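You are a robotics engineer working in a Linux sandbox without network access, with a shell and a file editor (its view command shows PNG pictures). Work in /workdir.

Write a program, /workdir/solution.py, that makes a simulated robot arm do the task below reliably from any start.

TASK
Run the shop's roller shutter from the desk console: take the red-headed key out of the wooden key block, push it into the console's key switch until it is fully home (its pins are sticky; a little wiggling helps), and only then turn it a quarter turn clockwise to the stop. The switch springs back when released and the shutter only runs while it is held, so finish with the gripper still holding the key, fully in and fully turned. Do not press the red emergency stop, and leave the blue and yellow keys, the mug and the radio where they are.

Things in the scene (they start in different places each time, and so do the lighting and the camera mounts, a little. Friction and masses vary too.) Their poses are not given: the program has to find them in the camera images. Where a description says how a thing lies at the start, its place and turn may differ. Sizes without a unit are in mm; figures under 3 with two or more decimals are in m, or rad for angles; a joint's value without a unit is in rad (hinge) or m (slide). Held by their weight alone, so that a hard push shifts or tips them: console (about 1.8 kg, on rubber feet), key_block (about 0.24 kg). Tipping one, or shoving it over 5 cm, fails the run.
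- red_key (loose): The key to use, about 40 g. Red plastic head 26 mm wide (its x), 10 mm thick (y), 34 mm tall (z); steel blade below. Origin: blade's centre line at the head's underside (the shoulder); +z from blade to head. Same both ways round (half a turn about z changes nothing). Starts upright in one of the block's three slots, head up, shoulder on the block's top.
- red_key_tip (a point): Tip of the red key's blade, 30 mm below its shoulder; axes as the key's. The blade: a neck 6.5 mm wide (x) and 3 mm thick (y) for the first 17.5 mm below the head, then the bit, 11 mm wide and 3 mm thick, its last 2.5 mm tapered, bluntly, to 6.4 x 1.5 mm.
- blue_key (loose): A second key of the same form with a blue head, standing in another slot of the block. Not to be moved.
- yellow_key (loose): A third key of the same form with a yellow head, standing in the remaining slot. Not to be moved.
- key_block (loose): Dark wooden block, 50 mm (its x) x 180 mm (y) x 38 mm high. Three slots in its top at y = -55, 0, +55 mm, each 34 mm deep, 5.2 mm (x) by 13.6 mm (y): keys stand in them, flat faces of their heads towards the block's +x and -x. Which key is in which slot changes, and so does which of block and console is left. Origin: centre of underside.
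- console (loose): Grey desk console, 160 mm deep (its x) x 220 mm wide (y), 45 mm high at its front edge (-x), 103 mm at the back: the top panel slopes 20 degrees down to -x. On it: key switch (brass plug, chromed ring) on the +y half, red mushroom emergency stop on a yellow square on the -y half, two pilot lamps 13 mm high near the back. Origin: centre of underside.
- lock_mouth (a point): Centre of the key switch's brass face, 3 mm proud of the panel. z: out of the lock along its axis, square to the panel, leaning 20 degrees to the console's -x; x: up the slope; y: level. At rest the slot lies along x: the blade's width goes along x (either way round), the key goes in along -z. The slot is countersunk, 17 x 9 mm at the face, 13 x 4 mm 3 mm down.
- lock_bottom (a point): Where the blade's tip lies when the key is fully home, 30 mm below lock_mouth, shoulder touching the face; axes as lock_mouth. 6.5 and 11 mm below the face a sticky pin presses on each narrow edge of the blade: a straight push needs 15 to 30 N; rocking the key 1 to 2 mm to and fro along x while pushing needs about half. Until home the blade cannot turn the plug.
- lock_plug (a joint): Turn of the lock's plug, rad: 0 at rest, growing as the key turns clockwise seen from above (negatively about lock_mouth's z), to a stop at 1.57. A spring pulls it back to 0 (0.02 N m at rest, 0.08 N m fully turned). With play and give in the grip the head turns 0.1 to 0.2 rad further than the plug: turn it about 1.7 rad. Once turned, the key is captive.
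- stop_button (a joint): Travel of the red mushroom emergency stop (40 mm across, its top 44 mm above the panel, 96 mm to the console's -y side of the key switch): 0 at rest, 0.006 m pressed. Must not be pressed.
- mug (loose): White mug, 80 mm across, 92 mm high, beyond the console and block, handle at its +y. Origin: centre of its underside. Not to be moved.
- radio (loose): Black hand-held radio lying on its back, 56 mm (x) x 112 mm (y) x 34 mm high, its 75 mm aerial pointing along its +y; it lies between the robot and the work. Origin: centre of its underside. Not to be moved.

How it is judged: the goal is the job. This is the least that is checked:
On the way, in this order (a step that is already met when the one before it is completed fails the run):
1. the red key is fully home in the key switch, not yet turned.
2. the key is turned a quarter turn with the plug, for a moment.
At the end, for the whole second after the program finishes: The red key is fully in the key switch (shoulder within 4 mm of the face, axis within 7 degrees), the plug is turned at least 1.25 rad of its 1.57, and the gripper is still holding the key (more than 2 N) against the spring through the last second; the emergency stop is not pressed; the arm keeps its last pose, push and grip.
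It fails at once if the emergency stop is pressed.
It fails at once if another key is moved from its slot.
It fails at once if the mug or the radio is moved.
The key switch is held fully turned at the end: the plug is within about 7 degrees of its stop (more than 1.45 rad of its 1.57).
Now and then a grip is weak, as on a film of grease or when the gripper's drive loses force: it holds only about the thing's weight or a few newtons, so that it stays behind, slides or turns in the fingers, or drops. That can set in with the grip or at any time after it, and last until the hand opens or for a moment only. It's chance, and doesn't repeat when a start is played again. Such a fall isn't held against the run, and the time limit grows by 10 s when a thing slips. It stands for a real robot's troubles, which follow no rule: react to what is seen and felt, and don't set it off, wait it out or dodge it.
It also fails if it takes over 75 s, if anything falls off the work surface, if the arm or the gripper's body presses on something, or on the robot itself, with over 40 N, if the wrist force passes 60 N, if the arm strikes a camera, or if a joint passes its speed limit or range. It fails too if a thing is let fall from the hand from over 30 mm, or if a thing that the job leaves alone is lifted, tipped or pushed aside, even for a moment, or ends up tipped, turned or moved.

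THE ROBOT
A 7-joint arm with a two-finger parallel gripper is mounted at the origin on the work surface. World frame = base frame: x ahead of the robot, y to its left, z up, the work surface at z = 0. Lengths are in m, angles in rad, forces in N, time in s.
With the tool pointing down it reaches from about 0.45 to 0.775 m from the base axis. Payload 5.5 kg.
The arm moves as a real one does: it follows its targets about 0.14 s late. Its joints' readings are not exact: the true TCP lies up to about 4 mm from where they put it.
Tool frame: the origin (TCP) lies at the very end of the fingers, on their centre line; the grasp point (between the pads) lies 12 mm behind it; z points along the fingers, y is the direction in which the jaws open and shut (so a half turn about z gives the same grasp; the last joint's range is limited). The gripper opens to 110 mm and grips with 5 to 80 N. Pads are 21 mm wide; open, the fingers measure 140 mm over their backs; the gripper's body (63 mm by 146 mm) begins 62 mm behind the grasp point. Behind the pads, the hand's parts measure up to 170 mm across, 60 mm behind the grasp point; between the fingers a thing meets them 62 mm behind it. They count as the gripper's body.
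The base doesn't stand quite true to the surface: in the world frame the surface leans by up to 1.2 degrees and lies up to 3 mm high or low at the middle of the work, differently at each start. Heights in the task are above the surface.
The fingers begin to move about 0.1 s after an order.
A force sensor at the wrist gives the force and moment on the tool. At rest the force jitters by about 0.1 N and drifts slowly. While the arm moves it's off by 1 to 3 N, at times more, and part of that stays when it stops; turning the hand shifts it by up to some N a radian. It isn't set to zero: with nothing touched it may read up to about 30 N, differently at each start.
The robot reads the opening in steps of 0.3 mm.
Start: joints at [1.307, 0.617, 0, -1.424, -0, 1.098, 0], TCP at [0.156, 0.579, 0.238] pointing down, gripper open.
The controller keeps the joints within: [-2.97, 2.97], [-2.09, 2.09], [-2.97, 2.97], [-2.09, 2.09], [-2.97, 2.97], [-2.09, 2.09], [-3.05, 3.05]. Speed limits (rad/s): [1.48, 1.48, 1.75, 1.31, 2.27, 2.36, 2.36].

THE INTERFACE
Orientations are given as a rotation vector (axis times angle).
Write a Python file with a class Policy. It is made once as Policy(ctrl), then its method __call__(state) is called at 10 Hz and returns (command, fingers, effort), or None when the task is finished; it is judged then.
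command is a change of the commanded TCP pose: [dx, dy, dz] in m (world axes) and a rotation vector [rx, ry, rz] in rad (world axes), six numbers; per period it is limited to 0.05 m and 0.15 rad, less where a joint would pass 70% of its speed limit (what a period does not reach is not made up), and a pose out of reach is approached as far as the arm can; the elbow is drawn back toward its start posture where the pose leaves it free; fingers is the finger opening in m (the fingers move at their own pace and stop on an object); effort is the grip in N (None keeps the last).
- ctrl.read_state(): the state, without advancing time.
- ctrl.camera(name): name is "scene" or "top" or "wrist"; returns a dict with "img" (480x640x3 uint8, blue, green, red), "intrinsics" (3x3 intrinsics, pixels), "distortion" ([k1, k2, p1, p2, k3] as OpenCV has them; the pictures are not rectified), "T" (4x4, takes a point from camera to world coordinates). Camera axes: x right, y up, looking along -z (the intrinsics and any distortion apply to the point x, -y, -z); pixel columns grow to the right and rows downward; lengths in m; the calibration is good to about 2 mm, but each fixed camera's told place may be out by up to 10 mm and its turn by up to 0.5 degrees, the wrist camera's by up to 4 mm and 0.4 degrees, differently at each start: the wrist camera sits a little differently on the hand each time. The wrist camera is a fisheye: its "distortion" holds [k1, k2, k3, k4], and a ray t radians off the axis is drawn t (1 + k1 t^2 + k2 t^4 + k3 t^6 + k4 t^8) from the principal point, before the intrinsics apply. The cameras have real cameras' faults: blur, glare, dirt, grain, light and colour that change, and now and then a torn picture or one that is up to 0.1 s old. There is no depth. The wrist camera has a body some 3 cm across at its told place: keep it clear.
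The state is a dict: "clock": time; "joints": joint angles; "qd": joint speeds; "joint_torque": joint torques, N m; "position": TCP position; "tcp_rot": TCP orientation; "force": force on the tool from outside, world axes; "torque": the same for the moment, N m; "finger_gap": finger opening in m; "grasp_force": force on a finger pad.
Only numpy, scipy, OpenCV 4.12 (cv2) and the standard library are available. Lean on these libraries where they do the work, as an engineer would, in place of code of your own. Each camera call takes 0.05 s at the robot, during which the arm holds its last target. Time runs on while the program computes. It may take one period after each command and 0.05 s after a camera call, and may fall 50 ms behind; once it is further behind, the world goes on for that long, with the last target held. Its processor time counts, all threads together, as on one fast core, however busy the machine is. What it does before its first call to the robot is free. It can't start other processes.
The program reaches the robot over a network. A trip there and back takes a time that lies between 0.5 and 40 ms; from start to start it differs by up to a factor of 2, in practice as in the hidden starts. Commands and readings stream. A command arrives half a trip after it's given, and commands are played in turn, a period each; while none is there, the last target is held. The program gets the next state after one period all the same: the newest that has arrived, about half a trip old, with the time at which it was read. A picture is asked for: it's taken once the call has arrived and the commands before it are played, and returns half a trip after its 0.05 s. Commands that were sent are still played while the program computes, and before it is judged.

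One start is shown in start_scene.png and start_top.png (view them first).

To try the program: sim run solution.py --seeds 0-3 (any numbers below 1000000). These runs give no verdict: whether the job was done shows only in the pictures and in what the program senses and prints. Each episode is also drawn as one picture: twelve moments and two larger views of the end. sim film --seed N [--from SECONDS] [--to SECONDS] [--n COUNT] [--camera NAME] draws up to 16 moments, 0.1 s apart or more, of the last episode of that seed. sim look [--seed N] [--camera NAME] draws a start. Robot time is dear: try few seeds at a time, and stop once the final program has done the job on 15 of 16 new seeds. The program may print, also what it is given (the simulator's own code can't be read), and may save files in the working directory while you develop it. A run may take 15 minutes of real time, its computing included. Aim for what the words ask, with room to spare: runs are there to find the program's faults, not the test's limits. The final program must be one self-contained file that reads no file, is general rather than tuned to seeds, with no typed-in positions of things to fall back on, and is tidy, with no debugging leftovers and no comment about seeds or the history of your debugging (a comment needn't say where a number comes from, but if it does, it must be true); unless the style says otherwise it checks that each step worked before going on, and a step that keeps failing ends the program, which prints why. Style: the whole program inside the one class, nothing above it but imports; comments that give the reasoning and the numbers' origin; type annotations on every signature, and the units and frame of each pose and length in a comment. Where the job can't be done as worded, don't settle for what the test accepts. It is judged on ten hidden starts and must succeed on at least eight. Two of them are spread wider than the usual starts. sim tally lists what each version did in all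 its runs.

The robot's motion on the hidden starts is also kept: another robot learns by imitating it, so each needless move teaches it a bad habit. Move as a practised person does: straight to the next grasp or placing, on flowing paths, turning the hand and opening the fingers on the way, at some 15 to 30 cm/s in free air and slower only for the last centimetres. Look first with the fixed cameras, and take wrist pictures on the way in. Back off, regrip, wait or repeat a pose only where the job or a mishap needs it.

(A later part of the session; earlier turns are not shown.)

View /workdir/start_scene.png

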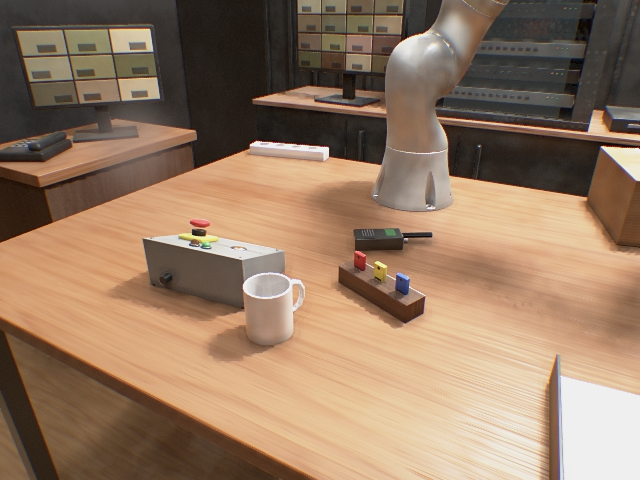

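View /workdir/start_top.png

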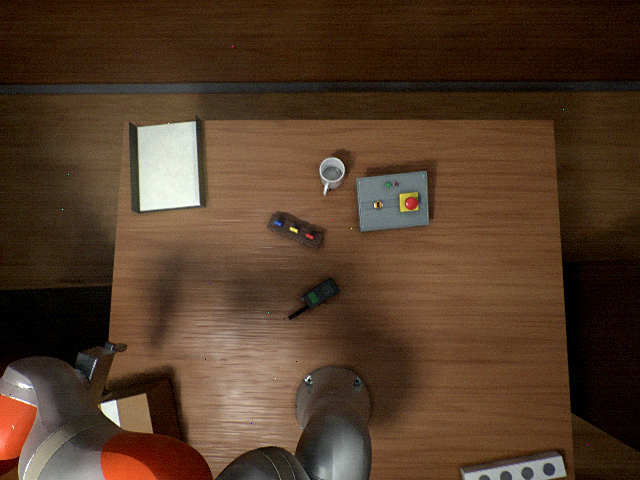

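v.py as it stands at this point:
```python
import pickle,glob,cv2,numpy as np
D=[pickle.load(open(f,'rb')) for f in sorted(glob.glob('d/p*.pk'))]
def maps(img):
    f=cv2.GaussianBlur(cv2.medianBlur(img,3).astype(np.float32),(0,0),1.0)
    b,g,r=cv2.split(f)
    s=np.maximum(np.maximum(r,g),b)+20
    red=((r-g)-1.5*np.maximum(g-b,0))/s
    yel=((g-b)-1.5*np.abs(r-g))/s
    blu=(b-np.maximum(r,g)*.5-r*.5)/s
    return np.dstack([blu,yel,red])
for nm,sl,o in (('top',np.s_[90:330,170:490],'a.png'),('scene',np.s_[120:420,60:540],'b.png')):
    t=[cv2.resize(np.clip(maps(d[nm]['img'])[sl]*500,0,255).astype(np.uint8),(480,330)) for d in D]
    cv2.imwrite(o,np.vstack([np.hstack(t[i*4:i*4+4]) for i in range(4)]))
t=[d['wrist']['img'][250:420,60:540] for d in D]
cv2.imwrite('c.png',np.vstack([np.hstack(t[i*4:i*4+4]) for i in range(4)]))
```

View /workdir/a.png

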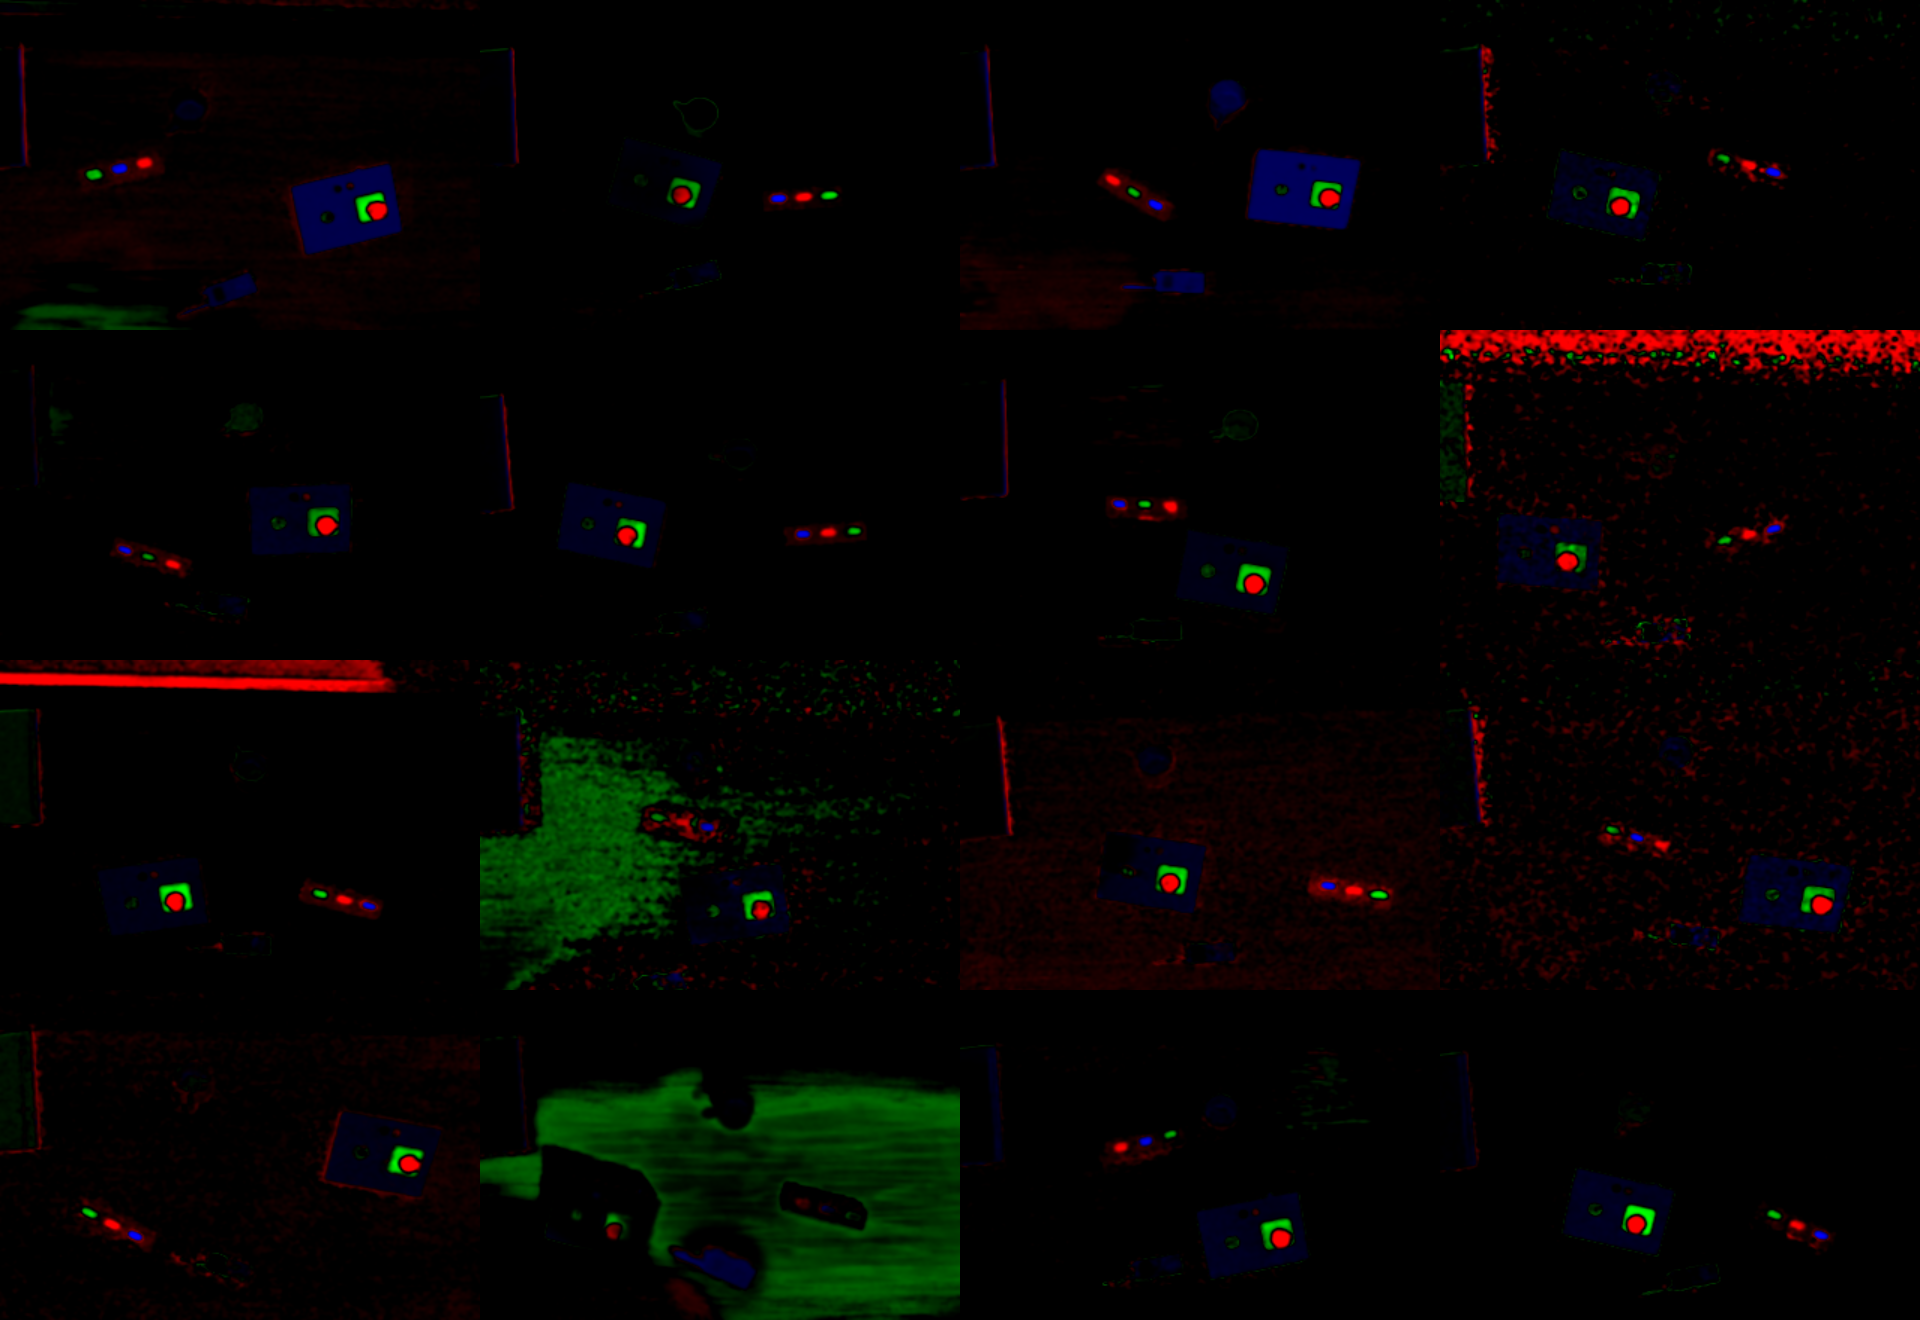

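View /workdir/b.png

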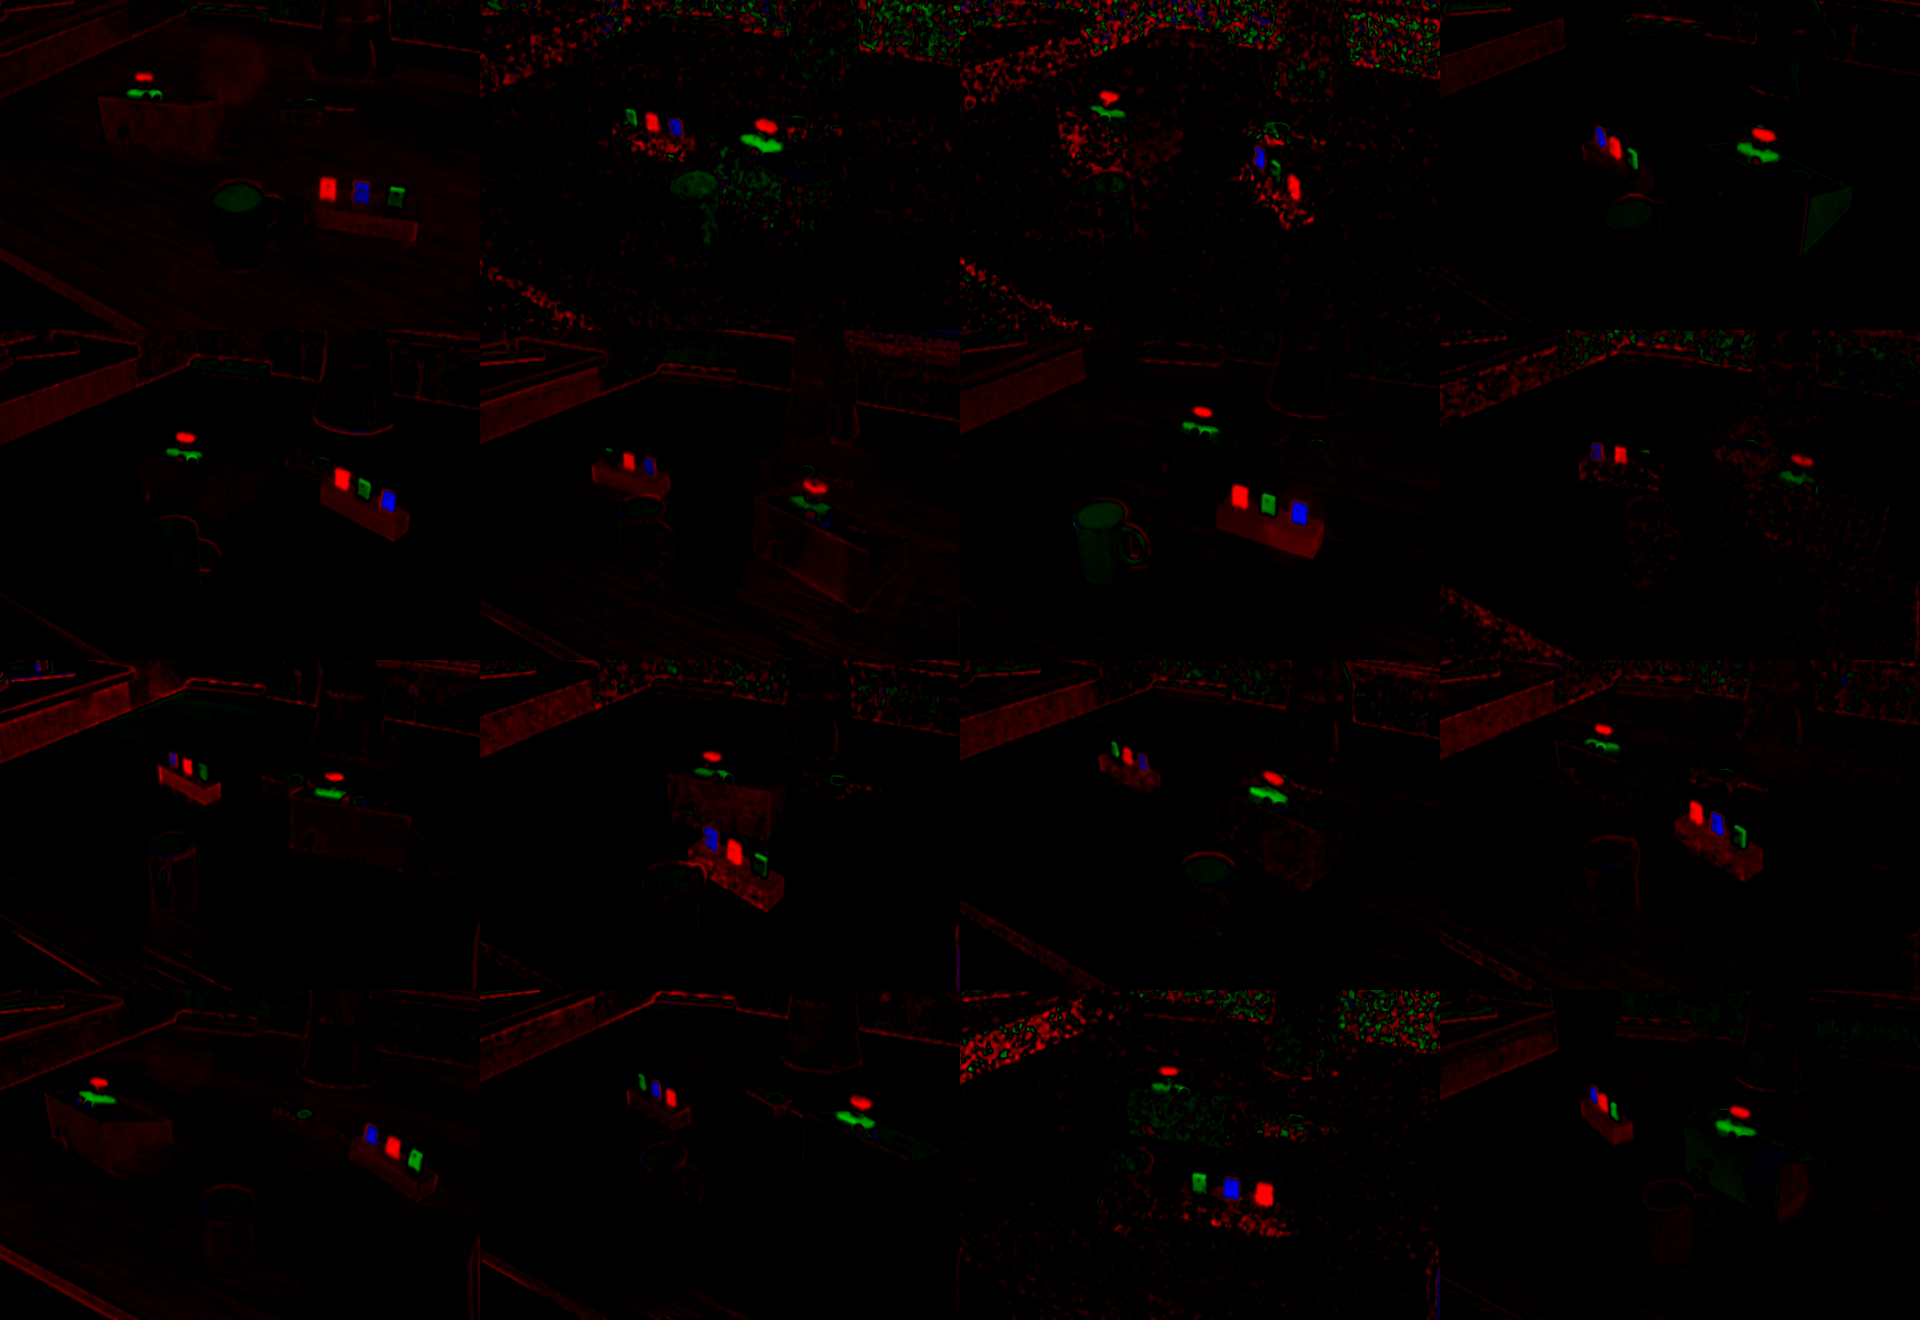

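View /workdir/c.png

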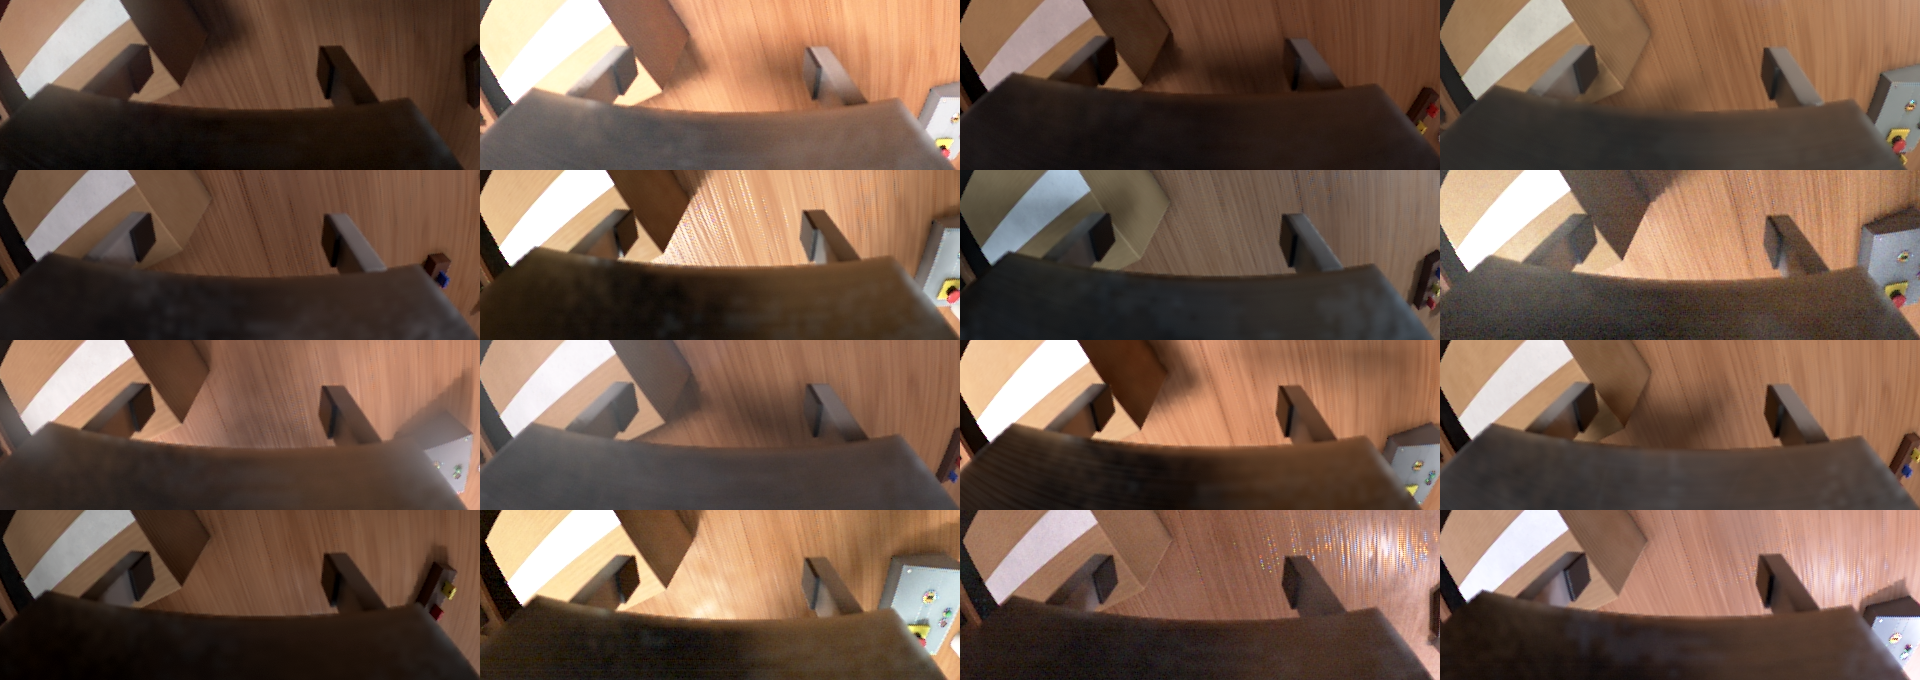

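```bash
cd /workdir; cat > lib.py <<'E'
import numpy as np, cv2, itertools
from scipy.spatial.transform import Rotation as Rot
def pose(p=(0,0,0),r=(0,0,0)):
    T=np.eye(4);T[:3,:3]=Rot.from_rotvec(r).as_matrix();T[:3,3]=p;return T
def app(T,P): return P@T[:3,:3].T+T[:3,3]
def proj(c,P,T=None):
    T=c['T'] if T is None else T
    q=((P-T[:3,3])@T[:3,:3]*[1,-1,-1]).reshape(-1,3)
    K,k=c['intrinsics'],c['distortion']
    if len(k)==4:
        r=np.hypot(q[:,0],q[:,1])+1e-12;t=np.arctan2(r,q[:,2])
        uv=q[:,:2]*(t*np.polyval([*k[::-1],1],t*t)/r)[:,None]*[K[0,0],K[1,1]]+K[:2,2]
    else: uv=cv2.projectPoints(q,np.zeros(3),np.zeros(3),K,k)[0]
    return uv.reshape(P.shape[:-1]+(2,))
def maps(img):
    f=cv2.GaussianBlur(cv2.medianBlur(img,3).astype(np.float32),(0,0),1.0)
    b,g,r=cv2.split(f)
    s=np.maximum(np.maximum(r,g),b)+50
    m={'red':((r-g)-1.5*np.maximum(g-b,0))/s,'yellow':((g-b)-1.5*np.abs(r-g))/s,'blue':(b-np.maximum(r,g)*.5-r*.5)/s}
    o={k:cv2.morphologyEx(np.maximum(v,0),cv2.MORPH_TOPHAT,np.ones((41,41))) for k,v in m.items()}
    o['grey']=m['blue']
    return o
def search(views,cands,c,half,step,reach=.15):
    n=np.round(np.array(half)/step).astype(int);m=int(reach/step)
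    X,Y=np.meshgrid(c[0]+step*np.arange(-n[0]-m,n[0]+m+1),c[1]+step*np.arange(-n[1]-m,n[1]+m+1),indexing='ij')
    cache={};best=(-9,)
    for yaw,marks,tag in cands:
        S=0
        for ch,p,w in marks:
            z=round(p[2]/.005)*.005
            if (ch,z) not in cache:
                cache[ch,z]=0
                for v in views:
                    uv=proj(v,np.dstack([X,Y,X*0+z])).astype(np.float32)
                    if ch in v['m']: cache[ch,z]=cache[ch,z]+cv2.remap(v['m'][ch],uv,None,cv2.INTER_LINEAR)
            i=m+round((np.cos(yaw)*p[0]-np.sin(yaw)*p[1])/step);j=m+round((np.sin(yaw)*p[0]+np.cos(yaw)*p[1])/step)
            S=S+w*cache[ch,z][i:i+2*n[0]+1,j:j+2*n[1]+1]
        i,j=np.unravel_index(S.argmax(),S.shape)
        if S[i,j]>best[0]: best=(S[i,j],X[i+m,j+m],Y[i+m,j+m],yaw,tag)
    return best
PANEL=pose((0,0,.074),(0,-np.radians(20),0))
def coarse(top,scene):
    top['m']=maps(top['img']);scene['m']={k:cv2.dilate(v,np.ones((9,9))) for k,v in maps(scene['img']).items() if k!='grey'}
    B=search([top,scene],[(a,[(c,(0,y,.062),1) for c,y in zip(pm,(-.055,0,.055))],pm) for a in np.radians(np.arange(-60,61,4)) for pm in itertools.permutations(('red','yellow','blue'))],(.57,0),(.25,.45),.004)
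    mk=[('red',(0,-.048,.042),1)]+[('yellow',(a*.024,-.048+b*.024,.004),.25) for a in(-1,1) for b in(-1,1)]
    for a in(-1,1):
        for t in(-.8,-.4,.4,.8):
            for o,w in((-.006,.15),(.008,-.15)):
                mk+=[('grey',(a*(.085+o),t*.11,0),w),('grey',(t*.085,a*(.11+o),0),w)]
    mk=[(c,app(PANEL,np.array(p)),w) for c,p,w in mk]
    C=search([top,scene],[(a,mk,None) for a in np.radians(np.arange(-45,46,3))],(.57,0),(.25,.45),.004)
    return B,C
E
cat > v.py <<'E'
import pickle,glob,time
from lib import *
D=[pickle.load(open(f,'rb')) for f in sorted(glob.glob('d/p*.pk'))]
t=[]
for d in D:
    t0=time.time();B,C=coarse(d['top'],d['scene']);print(np.round(B[:4],3),B[4],np.round(C[:4],3),time.time()-t0)
    im=cv2.resize(d['top']['img'],None,fx=1.5,fy=1.5)
    P=app(pose((C[1],C[2],0),(0,0,C[3]))@PANEL,np.array([[-.085,-.11,0],[.085,-.11,0],[.085,.11,0],[-.085,.11,0]]))
    cv2.polylines(im,[np.int32(proj(d['top'],P)*1.5)],True,(0,255,0))
    P=app(pose((B[1],B[2],0),(0,0,B[3])),np.array([[-.025,-.09,.038],[.025,-.09,.038],[.025,.09,.038],[-.025,.09,.038]]))
    cv2.polylines(im,[np.int32(proj(d['top'],P)*1.5)],True,(0,255,0))
    t.append(im[135:495,255:735])
cv2.imwrite('a.png',np.vstack([np.hstack(t[i*4:i*4+4]) for i in range(4)]))
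E
python3 v.py
```

View /workdir/a.png

```text
[2.242 0.618 0.24  0.279] ('red', 'blue', 'yellow') [ 2.007  0.534 -0.24   0.262] 2.5373682975769043
[ 2.386  0.562 -0.188  0.07 ] ('yellow', 'red', 'blue') [ 1.969  0.586  0.112 -0.314] 2.1062870025634766
[ 2.421  0.562  0.12  -0.559] ('blue', 'yellow', 'red') [ 2.288  0.566 -0.24  -0.157] 2.3594419956207275
[ 2.234  0.626 -0.132 -0.279] ('blue', 'red', 'yellow') [ 2.416  0.554  0.18  -0.262] 2.4306800365448
[ 2.29   0.466  0.184 -0.279] ('red', 'yellow', 'blue') [ 2.267  0.554 -0.148  0.052] 2.4199345111846924
[ 1.721  0.554 -0.256  0.   ] ('yellow', 'red', 'blue') [ 2.051  0.582  0.22  -0.314] 2.320875644683838
[2.416 0.614 0.128 0.   ] ('red', 'yellow', 'blue') [ 2.497  0.454 -0.06  -0.157] 2.611908197402954
[ 2.09   0.562 -0.172  0.279] ('blue', 'red', 'yellow') [ 1.999  0.506  0.252 -0.052] 2.0787577629089355
[ 2.096  0.462 -0.24  -0.209] ('blue', 'red', 'yellow') [2.307 0.458 0.176 0.157] 2.082988977432251
[ 1.813  0.658  0.088 -0.14 ] ('blue', 'red', 'yellow') [ 2.031  0.462 -0.028  0.157] 1.6656067371368408
[ 2.191  0.47  -0.308 -0.209] ('yellow', 'red', 'blue') [ 2.368  0.522  0.124 -0.209] 1.7367048263549805
[ 2.274  0.606  0.104 -0.349] ('red', 'blue', 'yellow') [ 2.28   0.462 -0.232 -0.157] 1.6067595481872559
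[ 2.439  0.454  0.276 -0.489] ('blue', 'red', 'yellow') [ 2.434  0.618 -0.292 -0.209] 1.6454365253448486
[ 1.039  0.482 -0.22  -0.279] ('yellow', 'blue', 'red') [ 1.187  0.458  0.268 -0.209] 1.909661054611206
[2.468 0.682 0.132 0.279] ('yellow', 'blue', 'red') [ 2.156  0.458 -0.096  0.209] 2.1689555644989014
[ 2.316  0.478 -0.252 -0.489] ('blue', 'red', 'yellow') [ 2.398  0.514  0.128 -0.314] 2.1488144397735596
```

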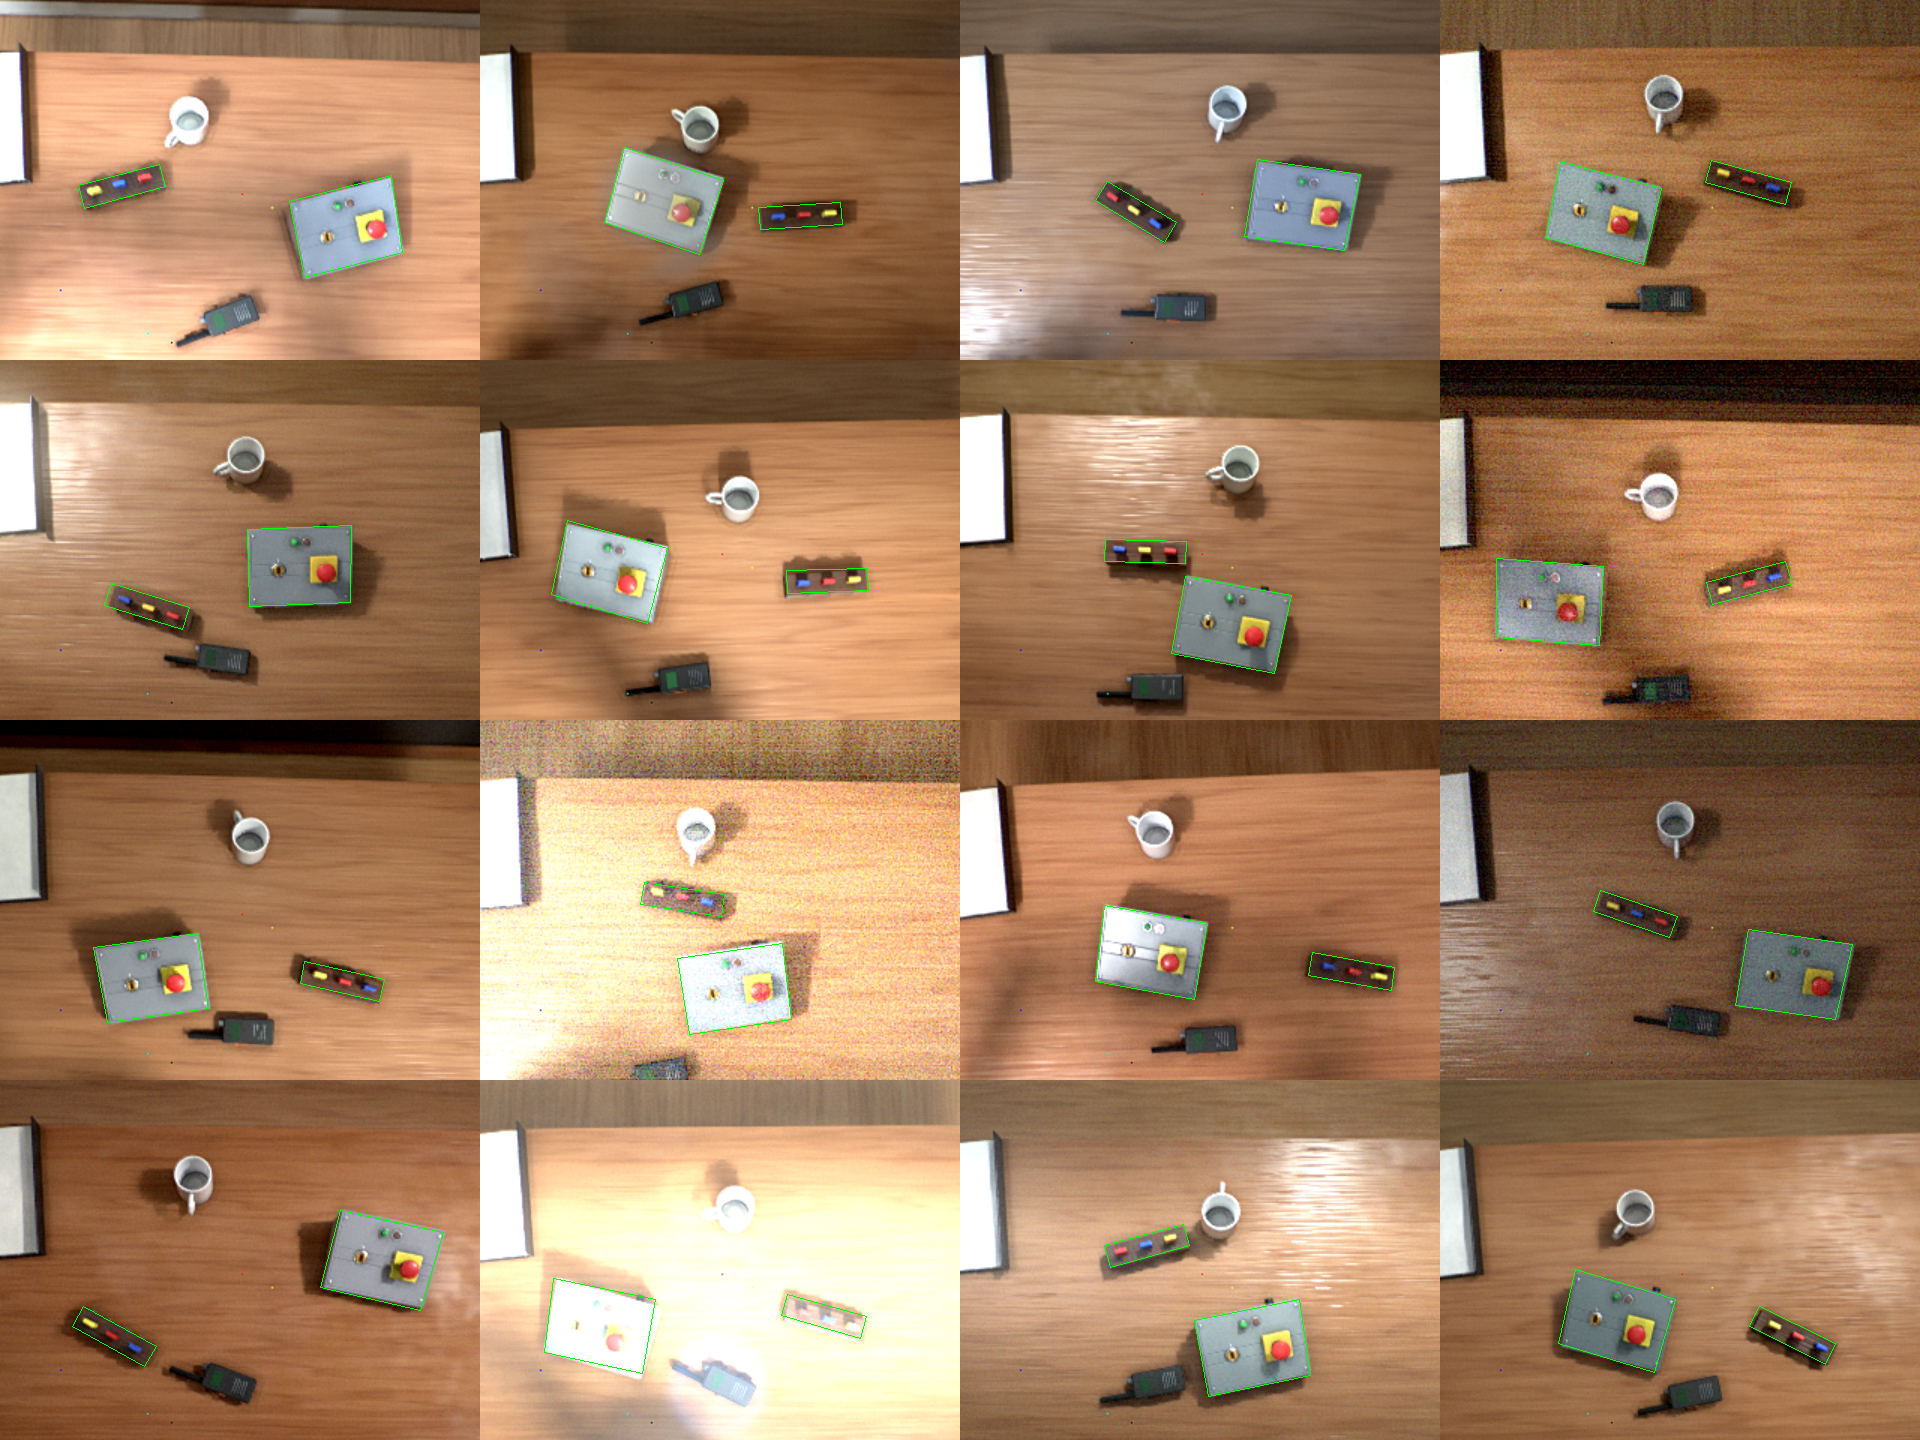

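```bash
cd /workdir; cat lib.py > ex.py; cat >> ex.py <<'E'
import pickle,time
class Policy:
    def __init__(s,ctrl):
        s.c=ctrl;s.log=[];s.pics=[];s.g=s.run();s.f=.11
    def __call__(s,st):
        s.s=st
        if not s.log: s.T=pose(st['position'],st['tcp_rot'])
        s.log.append((st,s.T.copy()))
        try: return next(s.g)
        except StopIteration:
            pickle.dump((s.log,s.pics,s.B,s.C),open(f'/workdir/d/e{s.id}.pk','wb'));return None
    def go(s,G):
        d=G[:3,3]-s.T[:3,3];r=Rot.from_matrix(G[:3,:3]@s.T[:3,:3].T).as_rotvec()
        n=int(max(np.linalg.norm(d)/.015,np.linalg.norm(r)/.06))+4
        u=np.diff((1-np.cos(np.linspace(0,np.pi,n+1)))/2)
        for k in u:
            s.T[:3,3]+=k*d;s.T[:3,:3]=Rot.from_rotvec(k*r).as_matrix()@s.T[:3,:3]
            yield np.r_[k*d,k*r],s.f,20
        for i in range(6): yield np.zeros(6),s.f,20
    def pic(s,n):
        c=s.c.camera('wrist');c['st']=s.c.read_state();c['n']=n;s.pics.append(c)
    def run(s):
        top,scene=s.c.camera('top'),s.c.camera('scene');s.id=int(top['T'][0,3]*1e4)
        s.pic('start')
        s.B,s.C=B,C=coarse(top,scene);print(s.id,B,C)
        K=pose((B[1],B[2],0),(0,0,B[3]))@pose((0,(B[4].index('red')-1)*.055,.038))
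        down=lambda psi:pose(r=(0,0,psi))@pose(r=(0,np.pi,0))
        s.f=.05
        yield from s.go(K@pose((0,0,.15))@down(np.pi/2));s.pic('b1')
        yield from s.go(K@pose((0,0,.06))@down(np.pi/2));s.pic('b2')
        yield from s.go(K@pose((0,0,.07))@down(0));s.pic('b3')
        yield from s.go(K@pose((0,0,.17))@down(0))
        L=pose((C[1],C[2],0),(0,0,C[3]))@PANEL@pose((0,.048,.003))
        s.f=.01
        yield from s.go(L@pose((0,0,.11))@down(0));s.pic('c1')
        yield from s.go(L@pose((0,0,.055))@down(0));s.pic('c2')
        s.f=.026
        yield from s.go(L@pose((0,0,.055))@down(np.pi/2));s.pic('c3')
        yield from s.go(L@pose((0,0,.03))@down(0));s.pic('c4')
        yield from s.go(L@pose((0,0,.03))@down(-1.7));s.pic('c5')
E
sim run ex.py --seeds 0-3; ls pics d; cat > v.py <<'E'
import pickle,glob
from lib import *
E=[pickle.load(open(f,'rb')) for f in sorted(glob.glob('d/e*.pk'))]
for k,e in enumerate(E):
    t=[p['img'] for p in e[1]]
    cv2.imwrite(f'e{k}.png',np.vstack([np.hstack(t[i*3:i*3+3]) for i in range(3)]))
E
python3 v.py
```

View /workdir/e0.png

View /workdir/e1.png

```text
seed 0: ran (31.76 s, 0.57 s of it while the program computed)
  peaks (forces smoothed over 0.04 s; joint_speed as a share of its limit): {'wrist_N': 1.21, 'joint_speed': 0.38}
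  printed:
    4056 (np.float32(2.2643661), np.float64(0.5619999999999999), np.float64(-0.188), np.float64(0.06981317007977318), ('yellow', 'red', 'blue')) (np.float32(1.7774916), np.float64(0.586), np.float64(0.112), np.float64(-0.3141592653589793), None)
seed 1: ran (30.76 s, 0.43 s of it while the program computed)
  peaks (forces smoothed over 0.04 s; joint_speed as a share of its limit): {'wrist_N': 1.1, 'joint_speed': 0.37}
  printed:
    4196 (np.float32(2.3351908), np.float64(0.622), np.float64(0.24), np.float64(0.2792526803190927), ('red', 'blue', 'yellow')) (np.float32(2.0784159), np.float64(0.5339999999999999), np.float64(-0.24), np.float64(0.2617993877991494), None)
seed 2: ran (31.85 s, 0.57 s of it while the program computed)
  peaks (forces smoothed over 0.04 s; joint_speed as a share of its limit): {'wrist_N': 1.16, 'joint_speed': 0.35}
  printed:
    3966 (np.float32(2.2663548), np.float64(0.626), np.float64(-0.128), np.float64(-0.2792526803190927), ('blue', 'red', 'yellow')) (np.float32(2.4600387), np.float64(0.5539999999999999), np.float64(0.184), np.float64(-0.2617993877991494), None)
seed 3: ran (28.92 s, 0.41 s of it while the program computed)
  peaks (forces smoothed over 0.04 s; joint_speed as a share of its limit): {'wrist_N': 1.07, 'joint_speed': 0.41}
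  printed:
    4046 (np.float32(2.2658842), np.float64(0.46199999999999997), np.float64(0.176), np.float64(-0.2792526803190927), ('red', 'yellow', 'blue')) (np.float32(2.277494), np.float64(0.5539999999999999), np.float64(-0.148), np.float64(0.05235987755982989), None)
seed 0 drawn, picture: /workdir/pics/film_20_0.png
seed 1 drawn, picture: /workdir/pics/film_20_1.png
seed 2 drawn, picture: /workdir/pics/film_20_2.png
seed 3 drawn, picture: /workdir/pics/film_20_3.png
4 run
d:
e3966.pk
e4046.pk
e4056.pk
e4196.pk
p1799216583.088.pk
p1799216583.346.pk
p1799216605.526.pk
p1799216605.557.pk
p1799216605.585.pk
p1799216605.967.pk
p1799216612.976.pk
p1799216613.301.pk
p1799216613.318.pk
p1799216613.644.pk
p1799216619.718.pk
p1799216620.547.pk
p1799216620.577.pk
p1799216620.755.pk
p1799216629.092.pk
p1799216629.614.pk

pics:
film_20_0.png
film_20_1.png
film_20_2.png
film_20_3.png
```

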